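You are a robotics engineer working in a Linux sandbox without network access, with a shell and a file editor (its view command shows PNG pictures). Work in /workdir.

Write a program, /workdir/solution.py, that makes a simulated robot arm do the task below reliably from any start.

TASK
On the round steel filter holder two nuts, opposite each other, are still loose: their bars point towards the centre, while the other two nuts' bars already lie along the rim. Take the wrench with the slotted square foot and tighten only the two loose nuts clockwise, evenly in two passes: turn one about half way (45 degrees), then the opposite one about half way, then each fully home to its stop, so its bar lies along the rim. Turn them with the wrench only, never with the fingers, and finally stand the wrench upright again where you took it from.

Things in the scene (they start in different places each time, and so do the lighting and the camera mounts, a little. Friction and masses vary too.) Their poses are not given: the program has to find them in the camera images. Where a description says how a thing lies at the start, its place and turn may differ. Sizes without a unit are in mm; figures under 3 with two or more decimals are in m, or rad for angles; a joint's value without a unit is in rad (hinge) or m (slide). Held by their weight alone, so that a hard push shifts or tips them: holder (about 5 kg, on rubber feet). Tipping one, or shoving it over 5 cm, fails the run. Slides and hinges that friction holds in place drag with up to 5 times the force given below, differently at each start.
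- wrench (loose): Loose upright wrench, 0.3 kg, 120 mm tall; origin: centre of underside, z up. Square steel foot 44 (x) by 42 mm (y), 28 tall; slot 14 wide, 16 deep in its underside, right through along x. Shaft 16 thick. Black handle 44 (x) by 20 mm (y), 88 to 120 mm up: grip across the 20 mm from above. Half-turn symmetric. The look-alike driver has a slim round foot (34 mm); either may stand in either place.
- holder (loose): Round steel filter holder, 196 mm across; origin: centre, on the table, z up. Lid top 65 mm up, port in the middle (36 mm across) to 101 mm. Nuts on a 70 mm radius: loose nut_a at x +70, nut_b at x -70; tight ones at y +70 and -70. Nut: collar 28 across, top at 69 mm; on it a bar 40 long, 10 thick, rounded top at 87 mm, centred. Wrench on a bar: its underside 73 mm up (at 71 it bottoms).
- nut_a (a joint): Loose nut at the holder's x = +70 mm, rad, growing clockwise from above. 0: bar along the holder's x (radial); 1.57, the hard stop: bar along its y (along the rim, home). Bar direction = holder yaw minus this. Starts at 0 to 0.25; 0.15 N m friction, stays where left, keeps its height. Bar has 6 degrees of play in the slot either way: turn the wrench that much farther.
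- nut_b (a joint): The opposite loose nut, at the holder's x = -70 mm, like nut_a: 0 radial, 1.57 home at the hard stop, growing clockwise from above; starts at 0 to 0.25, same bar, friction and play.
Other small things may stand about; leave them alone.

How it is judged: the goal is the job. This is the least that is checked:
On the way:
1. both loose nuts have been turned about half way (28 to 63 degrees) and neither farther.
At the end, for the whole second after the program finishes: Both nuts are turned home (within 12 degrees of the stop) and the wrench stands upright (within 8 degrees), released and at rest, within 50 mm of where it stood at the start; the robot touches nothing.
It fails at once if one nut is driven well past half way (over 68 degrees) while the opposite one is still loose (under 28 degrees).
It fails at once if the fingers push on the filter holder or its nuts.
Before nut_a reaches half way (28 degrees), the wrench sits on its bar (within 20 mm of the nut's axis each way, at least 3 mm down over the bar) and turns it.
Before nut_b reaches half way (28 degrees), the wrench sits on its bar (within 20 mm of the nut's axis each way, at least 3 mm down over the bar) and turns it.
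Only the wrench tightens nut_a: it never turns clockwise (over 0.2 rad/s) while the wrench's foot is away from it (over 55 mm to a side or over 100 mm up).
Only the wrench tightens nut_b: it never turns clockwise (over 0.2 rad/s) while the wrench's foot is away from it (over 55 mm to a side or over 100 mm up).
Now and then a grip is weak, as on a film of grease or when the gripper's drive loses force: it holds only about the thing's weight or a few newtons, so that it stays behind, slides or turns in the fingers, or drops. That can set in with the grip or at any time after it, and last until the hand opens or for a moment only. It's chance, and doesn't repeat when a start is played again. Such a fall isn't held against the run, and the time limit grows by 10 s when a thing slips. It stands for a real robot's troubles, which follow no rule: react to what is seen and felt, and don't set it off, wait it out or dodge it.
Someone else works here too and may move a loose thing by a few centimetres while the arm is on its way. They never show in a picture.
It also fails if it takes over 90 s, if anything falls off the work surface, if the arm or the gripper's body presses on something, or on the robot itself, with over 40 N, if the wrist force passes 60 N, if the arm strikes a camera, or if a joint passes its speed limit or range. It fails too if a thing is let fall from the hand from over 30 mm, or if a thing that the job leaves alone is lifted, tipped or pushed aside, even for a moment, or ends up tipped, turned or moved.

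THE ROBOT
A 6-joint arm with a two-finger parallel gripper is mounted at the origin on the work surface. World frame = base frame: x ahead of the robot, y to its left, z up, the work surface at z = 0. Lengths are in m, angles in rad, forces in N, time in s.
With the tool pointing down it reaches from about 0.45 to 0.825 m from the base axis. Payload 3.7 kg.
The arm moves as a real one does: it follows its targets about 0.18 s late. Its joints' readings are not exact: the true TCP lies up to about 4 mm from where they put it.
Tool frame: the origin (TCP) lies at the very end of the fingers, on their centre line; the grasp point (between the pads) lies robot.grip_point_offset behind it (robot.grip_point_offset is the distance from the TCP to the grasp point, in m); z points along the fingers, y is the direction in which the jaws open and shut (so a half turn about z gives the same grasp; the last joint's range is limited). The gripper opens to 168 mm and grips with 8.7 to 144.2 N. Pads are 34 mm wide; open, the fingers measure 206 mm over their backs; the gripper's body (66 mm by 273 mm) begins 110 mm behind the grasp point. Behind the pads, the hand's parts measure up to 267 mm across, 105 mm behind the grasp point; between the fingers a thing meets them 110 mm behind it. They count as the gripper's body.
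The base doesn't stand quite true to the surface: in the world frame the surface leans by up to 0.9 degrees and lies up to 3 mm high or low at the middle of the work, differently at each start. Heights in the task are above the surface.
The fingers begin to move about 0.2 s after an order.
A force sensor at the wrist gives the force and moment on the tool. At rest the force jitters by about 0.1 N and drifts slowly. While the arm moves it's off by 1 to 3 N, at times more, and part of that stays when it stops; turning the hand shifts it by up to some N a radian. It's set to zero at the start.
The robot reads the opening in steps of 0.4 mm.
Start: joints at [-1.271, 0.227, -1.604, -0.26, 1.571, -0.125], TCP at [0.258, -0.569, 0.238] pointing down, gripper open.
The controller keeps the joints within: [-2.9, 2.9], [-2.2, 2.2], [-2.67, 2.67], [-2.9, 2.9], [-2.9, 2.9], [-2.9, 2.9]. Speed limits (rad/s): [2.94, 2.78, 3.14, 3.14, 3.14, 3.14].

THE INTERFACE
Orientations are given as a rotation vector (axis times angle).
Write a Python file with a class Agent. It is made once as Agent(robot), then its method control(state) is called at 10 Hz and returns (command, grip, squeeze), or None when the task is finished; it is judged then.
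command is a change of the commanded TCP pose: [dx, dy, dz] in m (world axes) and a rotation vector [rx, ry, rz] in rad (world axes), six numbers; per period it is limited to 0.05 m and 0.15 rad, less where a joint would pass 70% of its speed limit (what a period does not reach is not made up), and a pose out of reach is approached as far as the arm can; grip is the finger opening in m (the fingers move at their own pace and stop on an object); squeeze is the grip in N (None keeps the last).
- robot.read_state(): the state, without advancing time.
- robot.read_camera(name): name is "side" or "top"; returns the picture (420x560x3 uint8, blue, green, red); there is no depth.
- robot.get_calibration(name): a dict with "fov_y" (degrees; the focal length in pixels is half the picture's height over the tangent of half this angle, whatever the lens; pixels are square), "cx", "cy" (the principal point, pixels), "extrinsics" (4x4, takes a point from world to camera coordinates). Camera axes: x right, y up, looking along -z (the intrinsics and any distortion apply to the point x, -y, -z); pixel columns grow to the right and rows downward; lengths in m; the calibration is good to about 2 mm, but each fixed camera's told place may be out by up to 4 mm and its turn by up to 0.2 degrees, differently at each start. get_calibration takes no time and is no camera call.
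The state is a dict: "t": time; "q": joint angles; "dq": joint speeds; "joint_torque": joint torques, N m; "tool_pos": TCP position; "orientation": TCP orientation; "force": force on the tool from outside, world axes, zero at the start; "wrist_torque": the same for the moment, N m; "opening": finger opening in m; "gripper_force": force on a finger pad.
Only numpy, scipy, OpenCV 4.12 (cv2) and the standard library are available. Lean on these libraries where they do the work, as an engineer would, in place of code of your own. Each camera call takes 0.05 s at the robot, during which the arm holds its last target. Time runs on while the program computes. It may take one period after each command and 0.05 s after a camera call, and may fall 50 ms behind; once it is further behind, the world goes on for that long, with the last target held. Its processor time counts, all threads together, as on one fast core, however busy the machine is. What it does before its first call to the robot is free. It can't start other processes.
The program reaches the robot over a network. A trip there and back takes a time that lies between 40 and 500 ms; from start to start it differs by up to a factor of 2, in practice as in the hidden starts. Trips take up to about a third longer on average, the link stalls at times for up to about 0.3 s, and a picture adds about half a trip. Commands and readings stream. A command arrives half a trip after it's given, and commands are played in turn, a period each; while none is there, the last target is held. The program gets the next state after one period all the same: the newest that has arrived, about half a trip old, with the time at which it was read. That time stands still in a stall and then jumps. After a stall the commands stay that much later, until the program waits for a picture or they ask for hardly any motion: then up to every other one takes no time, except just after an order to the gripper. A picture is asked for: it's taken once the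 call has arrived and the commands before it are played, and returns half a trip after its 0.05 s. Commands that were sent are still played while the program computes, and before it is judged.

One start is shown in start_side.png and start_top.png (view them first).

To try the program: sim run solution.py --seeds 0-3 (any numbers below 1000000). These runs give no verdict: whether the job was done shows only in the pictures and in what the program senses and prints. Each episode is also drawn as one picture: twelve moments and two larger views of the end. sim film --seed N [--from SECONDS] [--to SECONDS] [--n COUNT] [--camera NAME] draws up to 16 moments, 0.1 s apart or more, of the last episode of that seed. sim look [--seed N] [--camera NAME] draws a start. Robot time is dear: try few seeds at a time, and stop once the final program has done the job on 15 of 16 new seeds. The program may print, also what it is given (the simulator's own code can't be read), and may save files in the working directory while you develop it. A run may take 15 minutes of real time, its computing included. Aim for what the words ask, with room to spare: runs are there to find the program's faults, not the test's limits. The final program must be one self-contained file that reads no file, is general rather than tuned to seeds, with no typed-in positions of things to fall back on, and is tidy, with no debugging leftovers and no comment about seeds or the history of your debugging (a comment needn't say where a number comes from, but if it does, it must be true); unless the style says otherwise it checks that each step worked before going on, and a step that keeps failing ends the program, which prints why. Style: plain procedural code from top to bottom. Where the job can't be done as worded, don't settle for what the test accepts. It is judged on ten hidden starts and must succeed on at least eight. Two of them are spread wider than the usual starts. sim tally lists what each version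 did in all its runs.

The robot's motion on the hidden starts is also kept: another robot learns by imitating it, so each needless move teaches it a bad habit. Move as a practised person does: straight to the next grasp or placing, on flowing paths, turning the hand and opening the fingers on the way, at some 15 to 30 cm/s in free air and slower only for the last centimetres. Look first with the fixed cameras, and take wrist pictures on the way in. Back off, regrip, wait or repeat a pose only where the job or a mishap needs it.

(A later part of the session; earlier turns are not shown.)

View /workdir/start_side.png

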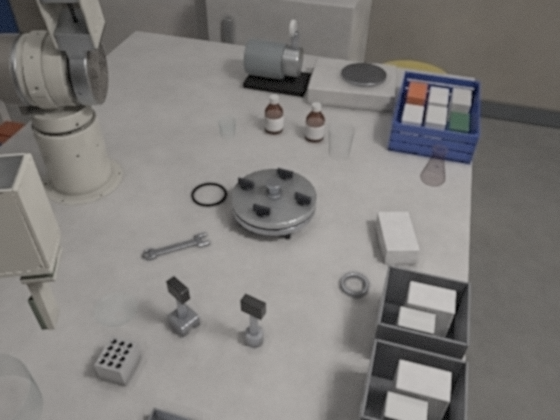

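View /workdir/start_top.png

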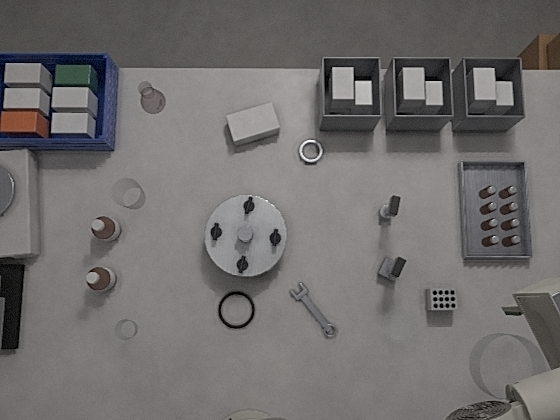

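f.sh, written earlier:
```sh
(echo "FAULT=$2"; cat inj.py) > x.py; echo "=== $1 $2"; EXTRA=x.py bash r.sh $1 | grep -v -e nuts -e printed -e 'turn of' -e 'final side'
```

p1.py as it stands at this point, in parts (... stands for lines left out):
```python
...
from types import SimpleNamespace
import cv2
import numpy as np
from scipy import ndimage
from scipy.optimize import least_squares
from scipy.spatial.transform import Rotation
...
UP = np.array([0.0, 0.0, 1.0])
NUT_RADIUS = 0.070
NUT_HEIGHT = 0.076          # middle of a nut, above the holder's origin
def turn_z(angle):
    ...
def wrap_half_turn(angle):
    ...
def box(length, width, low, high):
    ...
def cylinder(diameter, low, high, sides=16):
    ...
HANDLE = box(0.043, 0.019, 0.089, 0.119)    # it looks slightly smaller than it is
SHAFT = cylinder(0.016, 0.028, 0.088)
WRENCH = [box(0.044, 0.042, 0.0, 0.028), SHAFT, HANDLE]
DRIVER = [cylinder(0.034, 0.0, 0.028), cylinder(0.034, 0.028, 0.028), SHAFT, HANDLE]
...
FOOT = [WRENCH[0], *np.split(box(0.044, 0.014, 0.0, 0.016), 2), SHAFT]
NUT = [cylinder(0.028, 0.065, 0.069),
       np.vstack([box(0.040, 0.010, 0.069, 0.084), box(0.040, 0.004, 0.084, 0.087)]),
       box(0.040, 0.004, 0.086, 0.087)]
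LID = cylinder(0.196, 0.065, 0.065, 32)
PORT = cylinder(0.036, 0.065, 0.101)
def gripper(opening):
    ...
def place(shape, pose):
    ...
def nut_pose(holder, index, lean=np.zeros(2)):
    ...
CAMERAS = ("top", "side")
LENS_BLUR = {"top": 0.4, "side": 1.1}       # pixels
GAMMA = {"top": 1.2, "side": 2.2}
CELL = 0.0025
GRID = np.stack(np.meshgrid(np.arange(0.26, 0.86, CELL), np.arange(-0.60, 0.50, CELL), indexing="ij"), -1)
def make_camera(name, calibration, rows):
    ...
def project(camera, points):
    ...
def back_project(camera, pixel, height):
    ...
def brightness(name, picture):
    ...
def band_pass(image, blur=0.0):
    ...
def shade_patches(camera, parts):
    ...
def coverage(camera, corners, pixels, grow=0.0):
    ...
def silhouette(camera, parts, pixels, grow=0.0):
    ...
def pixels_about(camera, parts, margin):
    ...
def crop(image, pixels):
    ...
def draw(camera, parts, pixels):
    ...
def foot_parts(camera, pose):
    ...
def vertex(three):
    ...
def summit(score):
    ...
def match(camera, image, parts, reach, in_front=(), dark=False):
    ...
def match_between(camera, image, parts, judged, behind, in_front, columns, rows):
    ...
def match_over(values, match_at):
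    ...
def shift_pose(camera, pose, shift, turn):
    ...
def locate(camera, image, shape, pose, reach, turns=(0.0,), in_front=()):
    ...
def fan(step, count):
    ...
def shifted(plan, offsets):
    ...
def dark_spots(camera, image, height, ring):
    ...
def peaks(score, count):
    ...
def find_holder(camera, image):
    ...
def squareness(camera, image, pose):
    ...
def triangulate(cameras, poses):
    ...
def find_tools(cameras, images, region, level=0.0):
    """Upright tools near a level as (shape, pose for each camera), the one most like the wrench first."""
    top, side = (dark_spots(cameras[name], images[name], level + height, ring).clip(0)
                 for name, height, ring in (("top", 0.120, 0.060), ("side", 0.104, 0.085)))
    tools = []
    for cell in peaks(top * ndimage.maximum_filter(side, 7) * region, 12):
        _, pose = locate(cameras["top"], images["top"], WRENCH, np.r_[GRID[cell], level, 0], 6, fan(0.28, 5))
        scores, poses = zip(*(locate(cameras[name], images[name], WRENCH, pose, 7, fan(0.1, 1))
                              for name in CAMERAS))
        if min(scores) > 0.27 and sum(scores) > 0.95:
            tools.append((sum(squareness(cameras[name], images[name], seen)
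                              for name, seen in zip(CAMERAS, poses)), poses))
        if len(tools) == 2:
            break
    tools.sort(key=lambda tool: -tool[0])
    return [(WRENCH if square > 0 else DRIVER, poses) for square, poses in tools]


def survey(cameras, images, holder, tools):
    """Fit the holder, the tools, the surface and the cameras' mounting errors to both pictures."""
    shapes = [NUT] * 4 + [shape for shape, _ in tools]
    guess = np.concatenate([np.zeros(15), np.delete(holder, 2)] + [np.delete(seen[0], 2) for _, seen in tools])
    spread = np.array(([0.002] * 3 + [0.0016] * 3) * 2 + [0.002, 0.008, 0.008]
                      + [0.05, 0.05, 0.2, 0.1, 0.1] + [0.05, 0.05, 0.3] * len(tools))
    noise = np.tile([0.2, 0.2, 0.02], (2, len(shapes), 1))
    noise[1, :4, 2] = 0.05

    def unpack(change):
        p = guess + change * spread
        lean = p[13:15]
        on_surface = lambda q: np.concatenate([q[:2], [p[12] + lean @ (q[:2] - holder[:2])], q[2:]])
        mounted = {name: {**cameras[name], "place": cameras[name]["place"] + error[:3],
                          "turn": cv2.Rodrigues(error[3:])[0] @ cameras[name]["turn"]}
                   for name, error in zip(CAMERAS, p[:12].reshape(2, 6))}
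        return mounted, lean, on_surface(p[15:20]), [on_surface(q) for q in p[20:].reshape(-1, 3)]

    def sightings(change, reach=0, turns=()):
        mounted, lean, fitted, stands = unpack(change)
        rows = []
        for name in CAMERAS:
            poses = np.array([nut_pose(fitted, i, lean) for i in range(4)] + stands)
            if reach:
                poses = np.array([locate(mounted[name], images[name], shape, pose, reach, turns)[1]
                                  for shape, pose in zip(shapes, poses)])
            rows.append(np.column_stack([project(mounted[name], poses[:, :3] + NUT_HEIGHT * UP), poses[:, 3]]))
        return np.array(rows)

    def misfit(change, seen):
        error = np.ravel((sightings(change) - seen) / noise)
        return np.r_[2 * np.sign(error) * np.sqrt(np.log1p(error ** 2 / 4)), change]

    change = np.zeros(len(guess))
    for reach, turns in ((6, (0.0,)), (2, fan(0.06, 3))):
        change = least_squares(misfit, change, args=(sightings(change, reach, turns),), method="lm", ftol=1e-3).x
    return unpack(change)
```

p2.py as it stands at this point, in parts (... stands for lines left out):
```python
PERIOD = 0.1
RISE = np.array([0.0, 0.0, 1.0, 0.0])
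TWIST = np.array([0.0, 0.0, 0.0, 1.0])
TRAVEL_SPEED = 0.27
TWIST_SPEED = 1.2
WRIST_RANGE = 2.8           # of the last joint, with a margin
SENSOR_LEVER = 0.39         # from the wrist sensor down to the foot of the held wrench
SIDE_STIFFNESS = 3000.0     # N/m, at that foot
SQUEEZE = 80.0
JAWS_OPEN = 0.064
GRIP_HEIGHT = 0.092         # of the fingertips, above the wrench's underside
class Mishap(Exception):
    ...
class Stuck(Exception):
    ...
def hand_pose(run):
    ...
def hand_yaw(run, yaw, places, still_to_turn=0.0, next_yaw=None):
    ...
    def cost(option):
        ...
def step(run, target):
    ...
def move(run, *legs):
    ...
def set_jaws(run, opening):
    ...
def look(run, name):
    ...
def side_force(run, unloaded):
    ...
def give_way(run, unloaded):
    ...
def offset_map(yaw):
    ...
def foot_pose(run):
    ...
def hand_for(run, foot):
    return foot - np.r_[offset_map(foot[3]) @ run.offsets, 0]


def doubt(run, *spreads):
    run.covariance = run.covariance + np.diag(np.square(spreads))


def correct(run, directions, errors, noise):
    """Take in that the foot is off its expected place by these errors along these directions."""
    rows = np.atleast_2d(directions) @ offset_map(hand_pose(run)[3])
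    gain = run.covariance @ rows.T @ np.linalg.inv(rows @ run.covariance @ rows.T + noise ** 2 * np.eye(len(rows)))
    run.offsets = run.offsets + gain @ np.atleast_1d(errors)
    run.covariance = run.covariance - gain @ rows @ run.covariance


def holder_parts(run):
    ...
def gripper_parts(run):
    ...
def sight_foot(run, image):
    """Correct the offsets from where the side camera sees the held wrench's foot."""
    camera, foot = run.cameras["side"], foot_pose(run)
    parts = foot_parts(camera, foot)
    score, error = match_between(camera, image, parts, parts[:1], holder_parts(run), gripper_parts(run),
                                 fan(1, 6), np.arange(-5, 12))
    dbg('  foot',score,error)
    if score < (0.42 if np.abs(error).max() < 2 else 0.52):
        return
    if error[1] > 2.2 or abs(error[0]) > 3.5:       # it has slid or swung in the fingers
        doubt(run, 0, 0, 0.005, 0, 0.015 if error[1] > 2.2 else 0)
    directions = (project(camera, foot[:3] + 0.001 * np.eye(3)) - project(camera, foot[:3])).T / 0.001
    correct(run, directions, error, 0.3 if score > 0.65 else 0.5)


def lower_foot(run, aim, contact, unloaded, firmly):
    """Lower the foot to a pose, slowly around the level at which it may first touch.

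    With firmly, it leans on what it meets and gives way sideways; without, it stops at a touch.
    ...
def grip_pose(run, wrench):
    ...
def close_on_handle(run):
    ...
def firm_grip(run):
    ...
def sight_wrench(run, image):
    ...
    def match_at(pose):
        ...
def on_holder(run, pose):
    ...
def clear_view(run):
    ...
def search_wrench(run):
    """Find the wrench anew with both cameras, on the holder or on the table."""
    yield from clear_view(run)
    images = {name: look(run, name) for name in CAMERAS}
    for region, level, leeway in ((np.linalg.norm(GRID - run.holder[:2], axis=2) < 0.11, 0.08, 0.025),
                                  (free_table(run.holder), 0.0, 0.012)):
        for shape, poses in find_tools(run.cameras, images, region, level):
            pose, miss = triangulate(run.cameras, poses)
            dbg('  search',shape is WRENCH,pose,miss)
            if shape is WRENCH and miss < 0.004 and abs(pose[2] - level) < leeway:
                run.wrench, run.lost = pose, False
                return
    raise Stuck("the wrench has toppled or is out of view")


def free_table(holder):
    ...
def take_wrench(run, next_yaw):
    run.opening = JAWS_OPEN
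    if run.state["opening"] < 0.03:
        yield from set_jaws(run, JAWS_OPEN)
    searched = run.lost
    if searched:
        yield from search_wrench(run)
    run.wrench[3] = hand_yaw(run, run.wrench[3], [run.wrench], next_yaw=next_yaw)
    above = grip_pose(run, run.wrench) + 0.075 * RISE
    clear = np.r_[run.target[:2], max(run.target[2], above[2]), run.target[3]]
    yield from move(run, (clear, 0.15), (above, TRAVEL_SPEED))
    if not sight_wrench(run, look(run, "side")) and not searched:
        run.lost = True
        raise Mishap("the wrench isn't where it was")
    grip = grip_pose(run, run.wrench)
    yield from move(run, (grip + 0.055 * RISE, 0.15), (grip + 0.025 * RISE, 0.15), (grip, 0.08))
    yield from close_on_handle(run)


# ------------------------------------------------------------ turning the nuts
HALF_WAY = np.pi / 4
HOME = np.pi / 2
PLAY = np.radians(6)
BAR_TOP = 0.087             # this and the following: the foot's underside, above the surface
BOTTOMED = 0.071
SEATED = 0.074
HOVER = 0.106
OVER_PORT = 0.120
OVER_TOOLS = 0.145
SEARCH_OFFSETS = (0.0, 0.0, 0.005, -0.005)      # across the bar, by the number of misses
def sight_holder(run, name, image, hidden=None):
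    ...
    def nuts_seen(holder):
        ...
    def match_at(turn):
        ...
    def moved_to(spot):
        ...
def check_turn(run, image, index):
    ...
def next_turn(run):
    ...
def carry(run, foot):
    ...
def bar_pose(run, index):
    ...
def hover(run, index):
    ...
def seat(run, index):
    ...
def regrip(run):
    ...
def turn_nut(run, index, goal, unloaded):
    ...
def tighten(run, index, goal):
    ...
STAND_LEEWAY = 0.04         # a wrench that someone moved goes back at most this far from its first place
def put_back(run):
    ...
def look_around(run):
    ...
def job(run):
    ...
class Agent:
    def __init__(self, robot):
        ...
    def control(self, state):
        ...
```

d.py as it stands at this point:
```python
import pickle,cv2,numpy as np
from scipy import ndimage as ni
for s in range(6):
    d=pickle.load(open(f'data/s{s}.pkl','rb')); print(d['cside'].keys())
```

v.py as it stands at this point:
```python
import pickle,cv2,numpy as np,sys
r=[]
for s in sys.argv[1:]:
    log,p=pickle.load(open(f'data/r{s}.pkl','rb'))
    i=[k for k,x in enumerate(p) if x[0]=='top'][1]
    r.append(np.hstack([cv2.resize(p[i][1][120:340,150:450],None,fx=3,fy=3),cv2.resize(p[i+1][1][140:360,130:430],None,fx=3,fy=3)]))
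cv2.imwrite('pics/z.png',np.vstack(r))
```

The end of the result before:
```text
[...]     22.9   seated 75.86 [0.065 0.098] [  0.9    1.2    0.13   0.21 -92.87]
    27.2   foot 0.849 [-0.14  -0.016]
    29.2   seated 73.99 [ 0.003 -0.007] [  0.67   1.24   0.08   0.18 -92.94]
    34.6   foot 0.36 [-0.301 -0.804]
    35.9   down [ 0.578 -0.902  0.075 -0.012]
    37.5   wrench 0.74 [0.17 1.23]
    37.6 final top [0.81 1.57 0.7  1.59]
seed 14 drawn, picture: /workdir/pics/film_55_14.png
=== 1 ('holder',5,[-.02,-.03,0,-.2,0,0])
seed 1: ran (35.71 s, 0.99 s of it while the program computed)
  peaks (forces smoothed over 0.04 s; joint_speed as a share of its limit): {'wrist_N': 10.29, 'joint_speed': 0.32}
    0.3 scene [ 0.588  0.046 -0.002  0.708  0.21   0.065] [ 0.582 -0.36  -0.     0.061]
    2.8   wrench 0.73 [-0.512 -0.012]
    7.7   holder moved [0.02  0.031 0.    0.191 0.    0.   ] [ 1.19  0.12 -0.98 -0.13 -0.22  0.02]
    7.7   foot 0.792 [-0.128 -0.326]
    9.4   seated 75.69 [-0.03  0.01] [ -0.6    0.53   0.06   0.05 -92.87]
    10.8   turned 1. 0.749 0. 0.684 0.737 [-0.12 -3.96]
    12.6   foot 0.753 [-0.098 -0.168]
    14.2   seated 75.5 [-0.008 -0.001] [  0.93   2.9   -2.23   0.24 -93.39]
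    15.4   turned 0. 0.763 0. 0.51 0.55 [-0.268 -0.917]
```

```bash
cd /workdir; python3 - <<'E'
s=open('p1.py').read()
a=s.index("        if min(scores) > 0.27");b=s.index("def survey")
s=s[:a]+'''        if min(scores) > 0.25 and sum(scores) > 0.9 and triangulate(cameras, poses)[1] < 0.013:
            square = sum(squareness(cameras[name], images[name], seen) for name, seen in zip(CAMERAS, poses))
            tools.append((sum(scores), square, poses))
        if sum(score > 1.1 for score, _, _ in tools) == 2:
            break
    best = sorted(tools, key=lambda tool: -tool[0])[:2]
    return [(WRENCH if square > 0 else DRIVER, poses) for _, square, poses in sorted(best, key=lambda tool: -tool[1])]


'''+s[b:]
open('p1.py','w').write(s)
s=open('p2.py').read()
s=s.replace("if shape is WRENCH and miss","if (shape is WRENCH or on_holder(run, pose)) and miss")
open('p2.py','w').write(s)
E
cat > t8.py <<'E'
import pickle,sys,time
exec(open('p1.py').read()+open('p2.py').read())
for s in range(24):
    d=pickle.load(open(f'data/s{s}.pkl','rb'));o=[]
    cams={n:make_camera(n,d['c'+n],420) for n in CAMERAS}
    for k in range(3):
        ims={n:brightness(n,d[n][k]) for n in CAMERAS}
        h=find_holder(cams['top'],ims['top']); T=find_tools(cams,ims,free_table(h))
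        o.append([('W' if a is WRENCH else 'D')+'%.2f,%.2f miss%.0f'%(*p[0][:2],triangulate(cams,p)[1]*1e3) for a,p in T])
    print(s,*o)
E
OMP_NUM_THREADS=1 python3 t8.py;  bash f.sh 6 "('drop',11.0,.6)" | grep -v -e turned;  bash f.sh 1 "('holder',3.2,[-.02,-.03,0,-.2,0,0])"| grep -v turned
```

```text
0 ['W0.60,-0.29 miss2', 'D0.46,-0.21 miss2'] ['W0.60,-0.29 miss2', 'D0.46,-0.21 miss2'] ['W0.60,-0.29 miss2', 'D0.46,-0.21 miss2']
1 ['W0.58,-0.36 miss4', 'D0.46,-0.26 miss3'] ['W0.58,-0.36 miss4', 'D0.46,-0.26 miss3'] ['W0.58,-0.36 miss4', 'D0.46,-0.26 miss3']
2 ['W0.62,-0.32 miss6', 'D0.44,-0.30 miss6'] ['W0.62,-0.32 miss6', 'D0.44,-0.30 miss6'] ['W0.62,-0.32 miss6', 'D0.44,-0.30 miss5']
3 ['W0.72,-0.40 miss3', 'D0.41,-0.27 miss5'] ['W0.72,-0.40 miss4', 'D0.41,-0.28 miss5'] ['W0.72,-0.40 miss3', 'D0.41,-0.28 miss5']
4 ['W0.65,-0.26 miss0', 'D0.50,-0.30 miss1'] ['W0.65,-0.26 miss0', 'D0.50,-0.30 miss1'] ['W0.65,-0.26 miss0', 'D0.50,-0.30 miss1']
5 ['W0.46,-0.31 miss2', 'D0.59,-0.29 miss3'] ['W0.46,-0.31 miss2', 'D0.59,-0.29 miss3'] ['W0.46,-0.31 miss2', 'D0.59,-0.29 miss3']
6 ['W0.51,-0.27 miss7', 'D0.63,-0.32 miss7'] ['W0.51,-0.27 miss7', 'D0.63,-0.32 miss7'] ['W0.51,-0.27 miss7', 'D0.63,-0.32 miss7']
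7 ['W0.62,-0.30 miss1', 'D0.44,-0.27 miss1'] ['W0.62,-0.30 miss1', 'D0.44,-0.27 miss1'] ['W0.62,-0.30 miss1', 'D0.44,-0.27 miss1']
8 ['W0.49,-0.30 miss2', 'D0.60,-0.32 miss2'] ['W0.49,-0.30 miss2', 'D0.60,-0.32 miss2'] ['W0.49,-0.30 miss2', 'D0.60,-0.32 miss2']
9 ['W0.49,-0.24 miss5', 'D0.55,-0.34 miss4'] ['W0.49,-0.24 miss5', 'D0.55,-0.34 miss4'] ['W0.49,-0.24 miss5', 'D0.55,-0.34 miss4']
10 ['W0.58,-0.28 miss1', 'D0.43,-0.34 miss1'] ['W0.58,-0.28 miss1', 'D0.43,-0.34 miss1'] ['W0.58,-0.28 miss1', 'D0.43,-0.34 miss1']
11 ['W0.40,-0.29 miss6', 'D0.64,-0.29 miss7'] ['W0.40,-0.29 miss6', 'D0.64,-0.29 miss7'] ['W0.40,-0.29 miss6', 'D0.64,-0.29 miss7']
12 ['W0.64,-0.25 miss1', 'D0.45,-0.31 miss0'] ['W0.64,-0.25 miss1', 'D0.45,-0.31 miss0'] ['W0.64,-0.25 miss1', 'D0.45,-0.31 miss0']
13 ['W0.60,-0.25 miss7', 'D0.47,-0.22 miss7'] ['W0.60,-0.25 miss7', 'D0.47,-0.22 miss7'] ['W0.60,-0.25 miss7', 'D0.47,-0.22 miss7']
14 ['W0.48,-0.26 miss1', 'D0.61,-0.30 miss1'] ['W0.48,-0.26 miss1', 'D0.61,-0.30 miss1'] ['W0.48,-0.26 miss1', 'D0.61,-0.30 miss1']
15 ['W0.49,-0.28 miss1', 'D0.58,-0.28 miss1'] ['W0.49,-0.28 miss1', 'D0.58,-0.28 miss1'] ['W0.49,-0.28 miss1', 'D0.58,-0.28 miss1']
16 ['W0.54,-0.26 miss7', 'D0.46,-0.31 miss7'] ['W0.54,-0.26 miss7', 'D0.46,-0.31 miss7'] ['W0.54,-0.26 miss7', 'D0.46,-0.31 miss7']
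17 ['W0.42,-0.32 miss3', 'D0.60,-0.32 miss4'] ['W0.42,-0.32 miss3', 'D0.60,-0.32 miss4'] ['W0.42,-0.32 miss3', 'D0.60,-0.32 miss4']
18 ['W0.45,-0.31 miss2', 'D0.63,-0.30 miss2'] ['W0.45,-0.31 miss2', 'D0.63,-0.30 miss2'] ['W0.45,-0.31 miss2', 'D0.63,-0.30 miss2']
19 ['W0.45,-0.30 miss2', 'D0.63,-0.24 miss2'] ['W0.45,-0.30 miss2', 'D0.63,-0.24 miss2'] ['W0.45,-0.30 miss2', 'D0.63,-0.24 miss2']
20 ['W0.44,-0.35 miss4', 'D0.62,-0.34 miss4'] ['W0.44,-0.35 miss4', 'D0.62,-0.34 miss4'] ['W0.44,-0.35 miss4', 'D0.62,-0.34 miss4']
21 ['W0.43,-0.28 miss5', 'D0.62,-0.25 miss5'] ['W0.43,-0.28 miss5', 'D0.62,-0.25 miss5'] ['W0.43,-0.28 miss5', 'D0.62,-0.25 miss5']
22 ['W0.46,-0.24 miss2', 'D0.62,-0.30 miss2'] ['W0.46,-0.24 miss2', 'D0.62,-0.30 miss2'] ['W0.46,-0.24 miss2', 'D0.62,-0.30 miss2']
23 ['W0.65,-0.32 miss2', 'D0.47,-0.29 miss2'] ['W0.65,-0.32 miss2', 'D0.47,-0.29 miss2'] ['W0.65,-0.32 miss2', 'D0.47,-0.29 miss2']
=== 6 ('drop',11.0,.6)
seed 6: ran (50.81 s, 1.56 s of it while the program computed)
  peaks (forces smoothed over 0.04 s; joint_speed as a share of its limit): {'wrist_N': 15.0, 'joint_speed': 0.36}
    0.3 scene [ 0.555 -0.113  0.    -0.209  0.245  0.204] [ 0.513 -0.269  0.     0.068]
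    3.0   wrench 0.635 [ 0.027 -0.085]
    7.2   foot 0.712 [ 0.32 -1.46]
    8.8   seated 74.68 [0.03  0.049] [  0.55   2.92  -1.37   0.12 -91.98]
    11.9   foot 0.288 [-0.72 -3.21]
    Trying again at 12.1 s: the wrench slipped out of the fingers.
    16.1   search 1. [ 0.596 -0.1    0.067 -0.402] 0.
    19.5   wrench 0.574 [ 0.065 -0.079]
    22.7   foot 0.456 [3.24 4.09]
    24.5   foot 0.496 [4.41 2.46]
    24.5   seated 86.19 [1.85 0.46] [  3.53   2.31  -0.46  -0.   -92.84]
    Trying again at 24.5 s: the slot missed the bar.
    25.2   foot 0.468 [4.11 4.6 ]
    27.4   seated 75.93 [2.2  4.15] [  3.53   2.31  -0.46  -0.   -92.87]
    30.5   foot 0.648 [3.06 3.69]
    32.1   seated 75.41 [-0.049 -0.009] [  2.42  -0.16  11.4   -0.04 -92.21]
    Taking a fresh grip at 32.1 s: the grip is weak or the wrench has shifted in it.
    38.9   foot 0.543 [0.601 0.293]
    40.5   seated 75.18 [ 2.38 -0.22] [  1.95   1.61   1.91   0.07 -92.76]
    45.9   foot 0.657 [ 0.2   -0.764]
    47.1   down [ 0.302 -0.514  0.548  0.003]
    49.0   wrench 0.61 [0.798 0.925]
    49.1 final top [0.66 1.57 0.56 1.59]
seed 6 drawn, picture: /workdir/pics/film_57_6.png
=== 1 ('holder',3.2,[-.02,-.03,0,-.2,0,0])
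seed 1: ran (37.17 s, 0.99 s of it while the program computed)
  peaks (forces smoothed over 0.04 s; joint_speed as a share of its limit): {'wrist_N': 13.53, 'joint_speed': 0.32}
    0.3 scene [ 0.588  0.046 -0.002  0.708  0.21   0.065] [ 0.582 -0.36  -0.     0.061]
    3.0   wrench 0.728 [-0.534  0.005]
    7.8   holder moved [0.02  0.03  0.    0.206 0.    0.   ] [ 0.093  0.074 -0.147  0.076  0.055 -0.151]
    9.2   foot 0.771 [-0.055 -0.427]
    10.8   seated 75.92 [0.01  0.024] [ -0.54   0.71   0.1    0.05 -92.73]
    14.0   foot 0.722 [-0.159 -0.088]
    15.6   seated 75.47 [-0.022 -0.013] [ -0.28   1.48  -0.64   0.1  -92.92]
    18.7   foot 0.834 [ 0.086 -0.459]
    20.4   seated 75.47 [0.31 2.49] [  1.03   2.29  -1.95   0.24 -92.46]
    24.7   foot 0.84 [0.044 0.222]
    26.3   seated 75.6 [0.069 0.012] [  1.18   2.12  -1.97   0.26 -92.71]
    32.4   foot 0.428 [-0.2   8.94]
    33.7   down [ 0.708 -0.869  0.384 -0.019]
    35.3   wrench 0.707 [0.17 1.23]
    35.5 final top [0.71 1.61 0.73 1.61]
seed 1 drawn, picture: /workdir/pics/film_58_1.png
```

```bash
cd /workdir; python3 - <<'E'
s=open('p2.py').read()
a=s.index("    if score < (0.42");b=s.index("    correct(run, directions, error")
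s=s[:a]+'''    directions = (project(camera, foot[:3] + 0.001 * np.eye(3)) - project(camera, foot[:3])).T / 0.001
    rows = directions @ offset_map(foot[3])
    likely = error @ np.linalg.solve(rows @ run.covariance @ rows.T + 0.25 * np.eye(2), error) < 10
    if score < (0.42 if likely else 0.52):
        return
    if error[1] > 2.2 or abs(error[0]) > 3.5:       # it has slid or swung in the fingers
        doubt(run, 0, 0, 0.005, 0, 0.015 if error[1] > 2.2 else 0)
'''+s[b:]
s=s.replace('''(grip, 0.08))
    yield from close_on_handle(run)
''','''(grip, 0.08))
    yield from close_on_handle(run)
    if searched:        # a wrench that fell may have stood askew
        doubt(run, 0.002, 0.002, 0.008, 0, 0.003)
''')
open('p2.py','w').write(s)
E
cat p1.py p2.py | grep -v 'dbg(' > solution.py; python3 -m pyflakes solution.py; awk 'length>120' solution.py; cat solution.py | head -330
```

```bash
cd /workdir; sim run solution.py --seeds 100-107
```

```text
"""Tighten the filter holder's two loose nuts with the slotted wrench, evenly in two passes.

Both cameras survey the scene first. After that the arm hides the work from above, so the side
camera watches the wrench's foot and the nuts, and the wrist sensor guides the contacts.
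The steps are generators that yield one command a period; job() lists them in order.
"""
from types import SimpleNamespace

import cv2
import numpy as np
from scipy import ndimage
from scipy.optimize import least_squares
from scipy.spatial.transform import Rotation

cv2.setNumThreads(1)

# ------------------------------------------------------------------ the things
# A pose is (x, y, z, yaw). A holder is (x, y, z, yaw, turn of nut 0, turn of nut 1).

UP = np.array([0.0, 0.0, 1.0])
NUT_RADIUS = 0.070
NUT_HEIGHT = 0.076          # middle of a nut, above the holder's origin


def turn_z(angle):
    return cv2.Rodrigues(float(angle) * UP)[0]


def wrap_half_turn(angle):
    return (angle + np.pi / 2) % np.pi - np.pi / 2


def box(length, width, low, high):
    return np.array([[x * length / 2, y * width / 2, z]
                     for x in (-1, 1) for y in (-1, 1) for z in (low, high)])


def cylinder(diameter, low, high, sides=16):
    return np.array([[diameter / 2 * np.cos(a), diameter / 2 * np.sin(a), z]
                     for a in np.arange(sides) * 2 * np.pi / sides for z in (low, high)])


# A shape lists convex parts by their corners, the hindmost part first.
HANDLE = box(0.043, 0.019, 0.089, 0.119)    # it looks slightly smaller than it is
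SHAFT = cylinder(0.016, 0.028, 0.088)
WRENCH = [box(0.044, 0.042, 0.0, 0.028), SHAFT, HANDLE]
DRIVER = [cylinder(0.034, 0.0, 0.028), cylinder(0.034, 0.028, 0.028), SHAFT, HANDLE]
# What shows of the wrench below the hand: the foot, the two mouths of its slot, and the shaft.
FOOT = [WRENCH[0], *np.split(box(0.044, 0.014, 0.0, 0.016), 2), SHAFT]
NUT = [cylinder(0.028, 0.065, 0.069),
       np.vstack([box(0.040, 0.010, 0.069, 0.084), box(0.040, 0.004, 0.084, 0.087)]),
       box(0.040, 0.004, 0.086, 0.087)]
LID = cylinder(0.196, 0.065, 0.065, 32)
PORT = cylinder(0.036, 0.065, 0.101)


def gripper(opening):
    """The gripper's body and its two fingers, about the fingertips."""
    finger, aside = box(0.036, 0.018, 0.0, 0.115), [0, opening / 2 + 0.009, 0]
    return [box(0.070, 0.280, 0.115, 0.220), finger - aside, finger + aside]


def place(shape, pose):
    turn = turn_z(pose[3])
    return [part @ turn.T + pose[:3] for part in shape]


def nut_pose(holder, index, lean=np.zeros(2)):
    """Nuts 0 and 1 are the loose ones."""
    bearing = holder[3] + (0, np.pi, np.pi / 2, -np.pi / 2)[index]
    arm = NUT_RADIUS * np.array([np.cos(bearing), np.sin(bearing)])
    turned = holder[4 + index] if index < 2 else 0.0
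    return np.array([holder[0] + arm[0], holder[1] + arm[1], holder[2] + lean @ arm, holder[3] - turned])


# ---------------------------------------------------------------------- vision

CAMERAS = ("top", "side")
LENS_BLUR = {"top": 0.4, "side": 1.1}       # pixels
GAMMA = {"top": 1.2, "side": 2.2}
CELL = 0.0025
GRID = np.stack(np.meshgrid(np.arange(0.26, 0.86, CELL), np.arange(-0.60, 0.50, CELL), indexing="ij"), -1)


def make_camera(name, calibration, rows):
    pose = np.diag([1.0, -1.0, -1.0]) @ np.asarray(calibration["extrinsics"])[:3]
    return {"focal": rows / 2 / np.tan(np.radians(calibration["fov_y"]) / 2),
            "centre": np.array([calibration["cx"], calibration["cy"]]) - 0.5,
            "turn": pose[:, :3], "place": -pose[:, :3].T @ pose[:, 3], "blur": LENS_BLUR[name]}


def project(camera, points):
    seen = (points - camera["place"]) @ camera["turn"].T
    return camera["centre"] + camera["focal"] * seen[..., :2] / seen[..., 2:]


def back_project(camera, pixel, height):
    ray = np.r_[(pixel - camera["centre"]) / camera["focal"], 1.0] @ camera["turn"]
    return camera["place"] + ray * (height - camera["place"][2]) / ray[2]


def brightness(name, picture):
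    return (cv2.cvtColor(picture, cv2.COLOR_BGR2GRAY).astype(np.float32) / 255) ** GAMMA[name]


def band_pass(image, blur=0.0):
    return (cv2.GaussianBlur(image, (0, 0), np.hypot(0.6, blur))
            - cv2.GaussianBlur(image, (0, 0), np.hypot(2.0, blur)))


def shade_patches(camera, parts):
    """Convex pieces of a placed shape that may each have their own shade, hindmost first."""
    for part in parts:
        yield part
        if len(part) == 8 and np.linalg.norm(part[1] - part[0]) > 0.01:
            for faces in ((part[:4], part[4:]), (part[::2], part[1::2])):
                for face in faces:
                    if (face.mean(0) - part.mean(0)) @ (camera["place"] - face.mean(0)) > 0:
                        yield face


def coverage(camera, corners, pixels, grow=0.0):
    hull = cv2.convexHull(project(camera, corners).astype(np.float32))[:, 0]
    outward = (np.roll(hull, -1, axis=0) - hull)[:, ::-1] * np.float32([1, -1])
    outward /= np.linalg.norm(outward, axis=1, keepdims=True) + 1e-9
    outside = (np.tensordot(outward, pixels, 1) - (hull * outward).sum(1)[:, None, None]).max(0)
    return np.clip(0.5 + grow - outside, 0, 1)


def silhouette(camera, parts, pixels, grow=0.0):
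    return np.max([0 * pixels[0]] + [coverage(camera, part, pixels, grow) for part in parts], axis=0)


def pixels_about(camera, parts, margin):
    extent = project(camera, np.vstack(parts))
    low, high = np.floor(extent.min(0)) - margin, np.ceil(extent.max(0)) + margin + 1
    return np.float32(np.meshgrid(np.arange(low[0], high[0]), np.arange(low[1], high[1])))


def crop(image, pixels):
    return cv2.remap(image, pixels[0], pixels[1], cv2.INTER_LINEAR, borderMode=cv2.BORDER_REPLICATE)


def draw(camera, parts, pixels):
    """For each face of a placed shape, the share of each pixel that it fills."""
    faces = []
    for patch in shade_patches(camera, parts):
        cover = coverage(camera, patch, pixels)
        faces = [face * (1 - cover) for face in faces] + [cover]
    return faces


def foot_parts(camera, pose):
    block, *mouths, shaft = place(FOOT, pose)
    return [block, min(mouths, key=lambda part: np.linalg.norm(part.mean(0) - camera["place"])), shaft]


def vertex(three):
    """Where the parabola through three samples peaks, from the middle one."""
    if len(three) < 3:
        return 0.0
    return float(np.clip((three[2] - three[0]) / max(2 * (2 * three[1] - three[0] - three[2]), 1e-9), -1, 1))


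def summit(score):
    _, best, _, (column, row) = cv2.minMaxLoc(score)
    return best, np.array([column + vertex(score[row, max(column - 1, 0):column + 2]),
                           row + vertex(score[max(row - 1, 0):row + 2, column])])


def match(camera, image, parts, reach, in_front=(), dark=False):
    """Slide a placed shape over the picture, letting each face take whatever shade suits best.

    Returns the share of the picture's detail that the shape explains (0 to 1) and the shift in
    pixels. What the parts in_front hide is left out. With dark, the shape must be darker than its ground.
    """
    pixels, wide = pixels_about(camera, parts, 6), pixels_about(camera, parts, 6 + reach)
    mask = silhouette(camera, parts, pixels, 2.5)
    faces = np.array([(band_pass(face, camera["blur"]) * mask).ravel() for face in draw(camera, parts, pixels)])
    powers, mixes = np.linalg.eigh(faces @ faces.T)
    kernels = (mixes / np.sqrt(np.abs(powers) + 0.02)).T @ faces
    detail = band_pass(crop(image, wide)) * (1 - silhouette(camera, in_front, wide, 4.0))
    explained = sum(cv2.matchTemplate(detail, kernel.reshape(mask.shape) * mask, cv2.TM_CCORR) ** 2
                    for kernel in kernels)
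    if dark:
        whole = faces.sum(0).reshape(mask.shape)
        darker = -cv2.matchTemplate(detail, whole * mask, cv2.TM_CCORR) / np.linalg.norm(whole)
        explained = 0.3 * explained + 0.7 * darker * np.abs(darker)
    best, shift = summit(explained / (cv2.matchTemplate(detail ** 2, mask ** 2, cv2.TM_CCORR) + 1e-6 * mask.sum()))
    return best, shift - reach


def match_between(camera, image, parts, judged, behind, in_front, columns, rows):
    """Like match, for the judged parts of a shape, seen between known things that stay where they are.

    behind lists groups of parts of one shade each; columns and rows are the shifts to try.
    """
    margin = int(np.abs(np.r_[columns, rows]).max())
    near, wide = pixels_about(camera, judged, 6), pixels_about(camera, judged, 6 + margin)
    faces = draw(camera, parts, near)
    uncovered = 1 - np.sum(faces, axis=0)[..., None]
    faces = np.dstack([band_pass(face, camera["blur"]) for face in faces])
    backdrop = np.dstack([silhouette(camera, group, wide) for group in behind])
    in_view = 1 - silhouette(camera, in_front, wide, 4.0)
    window = silhouette(camera, judged, near, 4.0)
    detail = band_pass(crop(image, wide))
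    scores = np.zeros((len(rows), len(columns)))
    for i, j in np.ndindex(scores.shape):
        cut = np.s_[margin + rows[i]:margin + rows[i] + window.shape[0],
                    margin + columns[j]:margin + columns[j] + window.shape[1]]
        weight = (window * in_view[cut]).ravel()
        shades = np.dstack([faces, band_pass(backdrop[cut] * uncovered, camera["blur"])])
        shades, seen = shades.reshape(len(weight), -1).T * weight, detail[cut].ravel() * weight
        misfit = seen - np.linalg.solve(shades @ shades.T + 0.02 * np.eye(len(shades)), shades @ seen) @ shades
        if weight.sum() > 0.5 * window.sum():
            scores[i, j] = 1 - (np.abs(misfit).sum() / (np.abs(seen).sum() + 1e-6)) ** 2
    best, shift = summit(scores)
    return best, shift + (columns[0], rows[0])


def match_over(values, match_at):
    """Match at evenly spaced values of one more unknown; returns score, shift and the best value."""
    scores, shifts = zip(*map(match_at, values))
    best = int(np.argmax(scores))
    at = best + vertex(scores[max(best - 1, 0):best + 2])
    between = lambda series: np.interp(at, np.arange(len(values)), series)
    return scores[best], np.array([between(axis) for axis in np.transpose(shifts)]), between(values)


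def shift_pose(camera, pose, shift, turn):
    """A pose moved on its level by what is this shift in the picture, and turned."""
    middle = pose[:3] + NUT_HEIGHT * UP
    return pose + np.r_[back_project(camera, project(camera, middle) + shift, middle[2]) - middle, turn]


def locate(camera, image, shape, pose, reach, turns=(0.0,), in_front=()):
    """Find an upright shape near a pose, at the same level; returns the score and the pose."""
    score, shift, turn = match_over(turns, lambda turn: match(
        camera, image, place(shape, pose + [0, 0, 0, turn]), reach, in_front, dark=shape is NUT))
    return score, shift_pose(camera, pose, shift, turn)


def fan(step, count):
    return step * np.arange(-count, count + 1)


def shifted(plan, offsets):
    return np.array([np.roll(plan, -np.rint(offset[:2] / CELL).astype(int), (0, 1)) for offset in offsets])


def dark_spots(camera, image, height, ring):
    """Plan of a level: how much darker each place is than most of a ring about it."""
    pixels = project(camera, np.dstack([GRID, np.full(GRID.shape[:2], height)]))
    plan = crop(image, np.float32([pixels[..., 0], pixels[..., 1]]))
    plan = cv2.GaussianBlur(np.log(plan + 0.02), (0, 0), 0.005 / CELL)
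    return np.sort(shifted(plan, cylinder(ring, 0, 0)[::4]), axis=0)[1] - plan


def peaks(score, count):
    cells = np.argwhere(score == ndimage.maximum_filter(score, 21))
    return [tuple(cell) for cell in cells[np.argsort(-score[tuple(cells.T)])[:count]]]


def find_holder(camera, image):
    """Four dark spots on a circle, seen from above; all four bars lie near the holder's x axis."""
    spots = dark_spots(camera, image, NUT_HEIGHT, 0.050)
    yaws = np.radians(np.arange(0, 90, 3))
    scores = np.array([shifted(spots, [nut_pose([0, 0, 0, yaw, 0, 0], i) for i in range(4)]).min(0)
                       for yaw in yaws])
    for cell in peaks(scores.max(0), 3):
        yaw = yaws[np.argmax(scores[:, cell[0], cell[1]])]
        options = [np.array([*GRID[cell], 0.0, yaw - quarter, 0.12, 0.12]) for quarter in (0, np.pi / 2)]
        fits = [np.mean([locate(camera, image, NUT, nut_pose(holder, i), 3)[0] for i in range(4)])
                for holder in options]
        if max(fits) > 0.35:
            return options[np.argmax(fits)]
    return None


def squareness(camera, image, pose):
    """Above zero where a tool's foot shows the wrench's outline more than the driver's."""
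    middle = np.rint(project(camera, pose[:3])).astype(int)
    pixels = np.float32(np.meshgrid(middle[0] + fan(1, 35), middle[1] + fan(1, 35)))
    slope = np.gradient(cv2.GaussianBlur(cv2.getRectSubPix(image, (71, 71), tuple(middle * 1.0)), (0, 0), 0.6))
    strengths = []
    for shape in (WRENCH, DRIVER):
        foot, *_, shaft, handle = place(shape, pose)
        free = (1 - coverage(camera, shaft, pixels, 2.0)) * (1 - coverage(camera, handle, pixels, 2.0))
        across = np.array(np.gradient(coverage(camera, foot, pixels))) * free
        length = np.linalg.norm(across, axis=0)
        strengths.append(np.sqrt(np.abs((across * slope).sum(0)) * length).sum() / length.sum() + 1e-6)
    return np.log(strengths[0] / strengths[1])


def triangulate(cameras, poses):
    """The pose that both cameras agree on, and by how far their lines of sight miss each other."""
    places = [cameras[name]["place"] for name in CAMERAS]
    rays = [pose[:3] + NUT_HEIGHT * UP - start for pose, start in zip(poses, places)]
    lengths = np.linalg.lstsq(np.column_stack([rays[0], -rays[1]]), places[1] - places[0], rcond=None)[0]
    ends = [start + length * ray for start, length, ray in zip(places, lengths, rays)]
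    return np.r_[np.mean(ends, axis=0) - NUT_HEIGHT * UP, poses[0][3]], np.linalg.norm(ends[0] - ends[1])


def find_tools(cameras, images, region, level=0.0):
    """Upright tools near a level as (shape, pose for each camera), the one most like the wrench first."""
    top, side = (dark_spots(cameras[name], images[name], level + height, ring).clip(0)
                 for name, height, ring in (("top", 0.120, 0.060), ("side", 0.104, 0.085)))
    tools = []
    for cell in peaks(top * ndimage.maximum_filter(side, 7) * region, 12):
        _, pose = locate(cameras["top"], images["top"], WRENCH, np.r_[GRID[cell], level, 0], 6, fan(0.28, 5))
        scores, poses = zip(*(locate(cameras[name], images[name], WRENCH, pose, 7, fan(0.1, 1))
                              for name in CAMERAS))
        if min(scores) > 0.25 and sum(scores) > 0.9 and triangulate(cameras, poses)[1] < 0.013:
            square = sum(squareness(cameras[name], images[name], seen) for name, seen in zip(CAMERAS, poses))
            tools.append((sum(scores), square, poses))
        if sum(score > 1.1 for score, _, _ in tools) == 2:
            break
    best = sorted(tools, key=lambda tool: -tool[0])[:2]
    return [(WRENCH if square > 0 else DRIVER, poses) for _, square, poses in sorted(best, key=lambda tool: -tool[1])]


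def survey(cameras, images, holder, tools):
    """Fit the holder, the tools, the surface and the cameras' mounting errors to both pictures."""
    shapes = [NUT] * 4 + [shape for shape, _ in tools]
    guess = np.concatenate([np.zeros(15), np.delete(holder, 2)] + [np.delete(seen[0], 2) for _, seen in tools])
    spread = np.array(([0.002] * 3 + [0.0016] * 3) * 2 + [0.002, 0.008, 0.008]
                      + [0.05, 0.05, 0.2, 0.1, 0.1] + [0.05, 0.05, 0.3] * len(tools))
    noise = np.tile([0.2, 0.2, 0.02], (2, len(shapes), 1))
    noise[1, :4, 2] = 0.05
```

```text
seed 100: ran (34.87 s, 0.47 s of it while the program computed)
  peaks (forces smoothed over 0.04 s; joint_speed as a share of its limit): {'wrist_N': 17.96, 'joint_speed': 0.41}
  printed:
    Done: both nuts are home and the wrench stands in its place.
seed 101: ran (33.8 s, 0.6 s of it while the program computed)
  peaks (forces smoothed over 0.04 s; joint_speed as a share of its limit): {'wrist_N': 18.33, 'joint_speed': 0.36}
  printed:
    Done: both nuts are home and the wrench stands in its place.
seed 102: ran (34.26 s, 0.64 s of it while the program computed)
  peaks (forces smoothed over 0.04 s; joint_speed as a share of its limit): {'wrist_N': 14.89, 'joint_speed': 0.37}
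  printed:
    Done: both nuts are home and the wrench stands in its place.
seed 103: ran (33.98 s, 0.61 s of it while the program computed)
  peaks (forces smoothed over 0.04 s; joint_speed as a share of its limit): {'wrist_N': 18.82, 'joint_speed': 0.35}
  printed:
    Done: both nuts are home and the wrench stands in its place.
seed 104: ran (34.63 s, 0.56 s of it while the program computed)
  peaks (forces smoothed over 0.04 s; joint_speed as a share of its limit): {'wrist_N': 23.48, 'joint_speed': 0.33}
  printed:
    Done: both nuts are home and the wrench stands in its place.
seed 105: ran (36.27 s, 0.6 s of it while the program computed)
  peaks (forces smoothed over 0.04 s; joint_speed as a share of its limit): {'wrist_N': 12.99, 'joint_speed': 0.35}
  printed:
    Done: both nuts are home and the wrench stands in its place.
seed 106: ran (34.58 s, 0.6 s of it while the program computed)
  peaks (forces smoothed over 0.04 s; joint_speed as a share of its limit): {'wrist_N': 22.8, 'joint_speed': 0.48}
  printed:
    Done: both nuts are home and the wrench stands in its place.
seed 107: ran (35.03 s, 0.78 s of it while the program computed)
  peaks (forces smoothed over 0.04 s; joint_speed as a share of its limit): {'wrist_N': 13.09, 'joint_speed': 0.35}
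  printed:
    Done: both nuts are home and the wrench stands in its place.
seed 100 drawn, picture: /workdir/pics/film_66_100.png
seed 101 drawn, picture: /workdir/pics/film_66_101.png
seed 102 drawn, picture: /workdir/pics/film_66_102.png
seed 103 drawn, picture: /workdir/pics/film_66_103.png
seed 104 drawn, picture: /workdir/pics/film_66_104.png
seed 105 drawn, picture: /workdir/pics/film_66_105.png
seed 106 drawn, picture: /workdir/pics/film_66_106.png
seed 107 drawn, picture: /workdir/pics/film_66_107.png
8 run
```

```bash
cd /workdir; sim run solution.py --seeds 108-115 | grep -v printed
```

View /workdir/pics/film_66_100.png

```text
seed 108: ran (34.25 s, 0.7 s of it while the program computed)
  peaks (forces smoothed over 0.04 s; joint_speed as a share of its limit): {'wrist_N': 15.99, 'joint_speed': 0.35}
    Done: both nuts are home and the wrench stands in its place.
seed 109: ran (35.15 s, 0.55 s of it while the program computed)
  peaks (forces smoothed over 0.04 s; joint_speed as a share of its limit): {'wrist_N': 14.56, 'joint_speed': 0.35}
    Done: both nuts are home and the wrench stands in its place.
seed 110: ran (35.82 s, 1.14 s of it while the program computed)
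  peaks (forces smoothed over 0.04 s; joint_speed as a share of its limit): {'wrist_N': 23.27, 'joint_speed': 0.36}
    Done: both nuts are home and the wrench stands in its place.
seed 111: ran (35.03 s, 0.46 s of it while the program computed)
  peaks (forces smoothed over 0.04 s; joint_speed as a share of its limit): {'wrist_N': 22.76, 'joint_speed': 0.37}
    Done: both nuts are home and the wrench stands in its place.
seed 112: ran (34.57 s, 0.51 s of it while the program computed)
  peaks (forces smoothed over 0.04 s; joint_speed as a share of its limit): {'wrist_N': 18.69, 'joint_speed': 0.29}
    Done: both nuts are home and the wrench stands in its place.
seed 113: ran (35.35 s, 0.45 s of it while the program computed)
  peaks (forces smoothed over 0.04 s; joint_speed as a share of its limit): {'wrist_N': 21.7, 'joint_speed': 0.38}
    Done: both nuts are home and the wrench stands in its place.
seed 114: ran (34.55 s, 0.49 s of it while the program computed)
  peaks (forces smoothed over 0.04 s; joint_speed as a share of its limit): {'wrist_N': 19.04, 'joint_speed': 0.53}
    Done: both nuts are home and the wrench stands in its place.
seed 115: ran (34.83 s, 0.67 s of it while the program computed)
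  peaks (forces smoothed over 0.04 s; joint_speed as a share of its limit): {'wrist_N': 14.62, 'joint_speed': 0.39}
    Done: both nuts are home and the wrench stands in its place.
seed 108 drawn, picture: /workdir/pics/film_74_108.png
seed 109 drawn, picture: /workdir/pics/film_74_109.png
seed 110 drawn, picture: /workdir/pics/film_74_110.png
seed 111 drawn, picture: /workdir/pics/film_74_111.png
seed 112 drawn, picture: /workdir/pics/film_74_112.png
seed 113 drawn, picture: /workdir/pics/film_74_113.png
seed 114 drawn, picture: /workdir/pics/film_74_114.png
seed 115 drawn, picture: /workdir/pics/film_74_115.png
8 run
```

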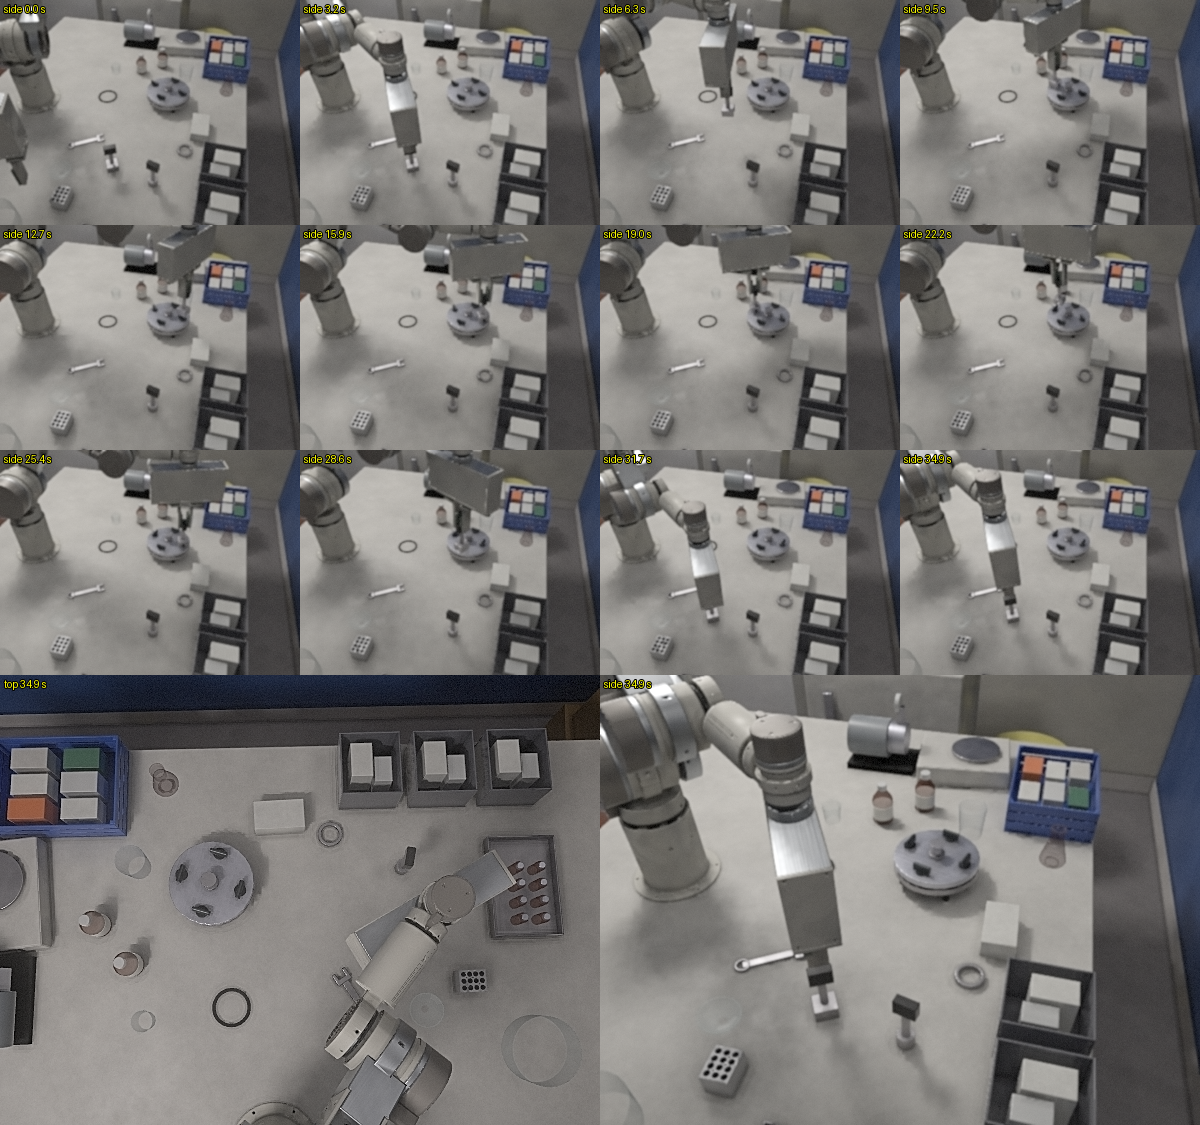

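```bash
cd /workdir; python3 - <<'E'
import cv2,glob,numpy as np
t=[]
for s in range(100,116):
    im=cv2.imread(glob.glob(f'pics/film_*_{s}.png')[0])
    a=np.hstack([im[790:1010,130:390],cv2.resize(im[865:1125,740:1000],(220,220))]);cv2.putText(a,str(s),(3,18),0,.6,(0,255,0),2);t.append(a)
cv2.imwrite('pics/z.png',np.vstack([np.hstack(t[i:i+4]) for i in range(0,16,4)]))
E
sim tally | tail -8; grep -n -i -e dbg -e seed -e 'open(' -e pickle solution.py
```

View /workdir/pics/z.png

```text
version 13, e.py: 1 runs, on seeds 11; peak wrist force 24 N, highest fall 0 mm, largest shift of a thing to be left alone 2 mm
version 14, e.py: 1 runs, on seeds 13; peak wrist force 5 N, highest fall 114 mm, largest shift of a thing to be left alone 172 mm
version 15, e.py: 1 runs, on seeds 6; peak wrist force 29 N, highest fall 25 mm, largest shift of a thing to be left alone 192 mm
version 16, e.py: 1 runs, on seeds 14; peak wrist force 17 N, highest fall 0 mm, largest shift of a thing to be left alone 3 mm
version 17, e.py: 1 runs, on seeds 1; peak wrist force 10 N, highest fall 0 mm, largest shift of a thing to be left alone 3 mm
version 18, e.py: 1 runs, on seeds 6; peak wrist force 15 N, highest fall 10 mm, largest shift of a thing to be left alone 3 mm
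version 19, e.py: 1 runs, on seeds 1; peak wrist force 14 N, highest fall 0 mm, largest shift of a thing to be left alone 3 mm
version 20, solution.py as it stands: 16 runs, on seeds 100-115; peak wrist force 24 N, highest fall 0 mm, largest shift of a thing to be left alone 5 mm
```

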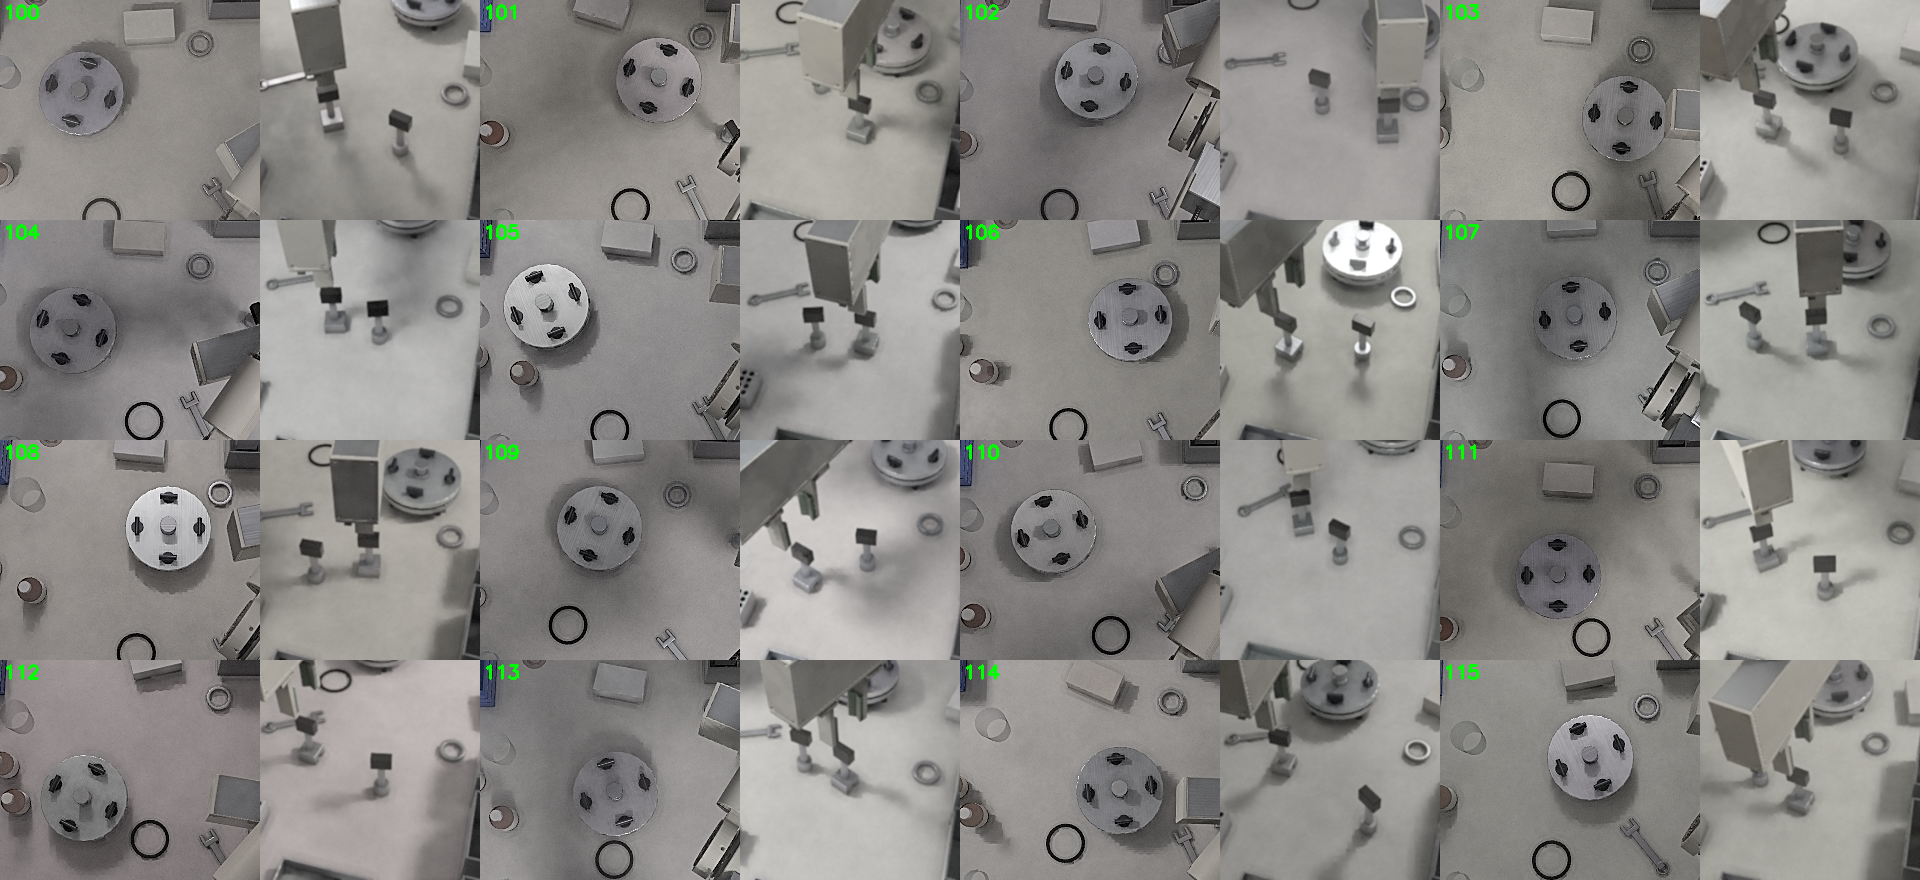

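```bash
cd /workdir; sim tally | cut -c1-190
```

```text
versions 1-8: 47 runs
version 9, e.py: 1 runs, on seeds 10; peak wrist force 15 N, highest fall 0 mm, largest shift of a thing to be left alone 2 mm
version 10, e.py: 1 runs, on seeds 13; peak wrist force 5 N, highest fall 123 mm, largest shift of a thing to be left alone 199 mm
version 11, e.py: 1 runs, on seeds 6; peak wrist force 28 N, highest fall 25 mm, largest shift of a thing to be left alone 192 mm
version 12, e.py: 1 runs, on seeds 8; peak wrist force 16 N, highest fall 0 mm, largest shift of a thing to be left alone 3 mm
version 13, e.py: 1 runs, on seeds 11; peak wrist force 24 N, highest fall 0 mm, largest shift of a thing to be left alone 2 mm
version 14, e.py: 1 runs, on seeds 13; peak wrist force 5 N, highest fall 114 mm, largest shift of a thing to be left alone 172 mm
version 15, e.py: 1 runs, on seeds 6; peak wrist force 29 N, highest fall 25 mm, largest shift of a thing to be left alone 192 mm
version 16, e.py: 1 runs, on seeds 14; peak wrist force 17 N, highest fall 0 mm, largest shift of a thing to be left alone 3 mm
version 17, e.py: 1 runs, on seeds 1; peak wrist force 10 N, highest fall 0 mm, largest shift of a thing to be left alone 3 mm
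version 18, e.py: 1 runs, on seeds 6; peak wrist force 15 N, highest fall 10 mm, largest shift of a thing to be left alone 3 mm
version 19, e.py: 1 runs, on seeds 1; peak wrist force 14 N, highest fall 0 mm, largest shift of a thing to be left alone 3 mm
version 20, solution.py as it stands: 16 runs, on seeds 100-115; peak wrist force 24 N, highest fall 0 mm, largest shift of a thing to be left alone 5 mm
```

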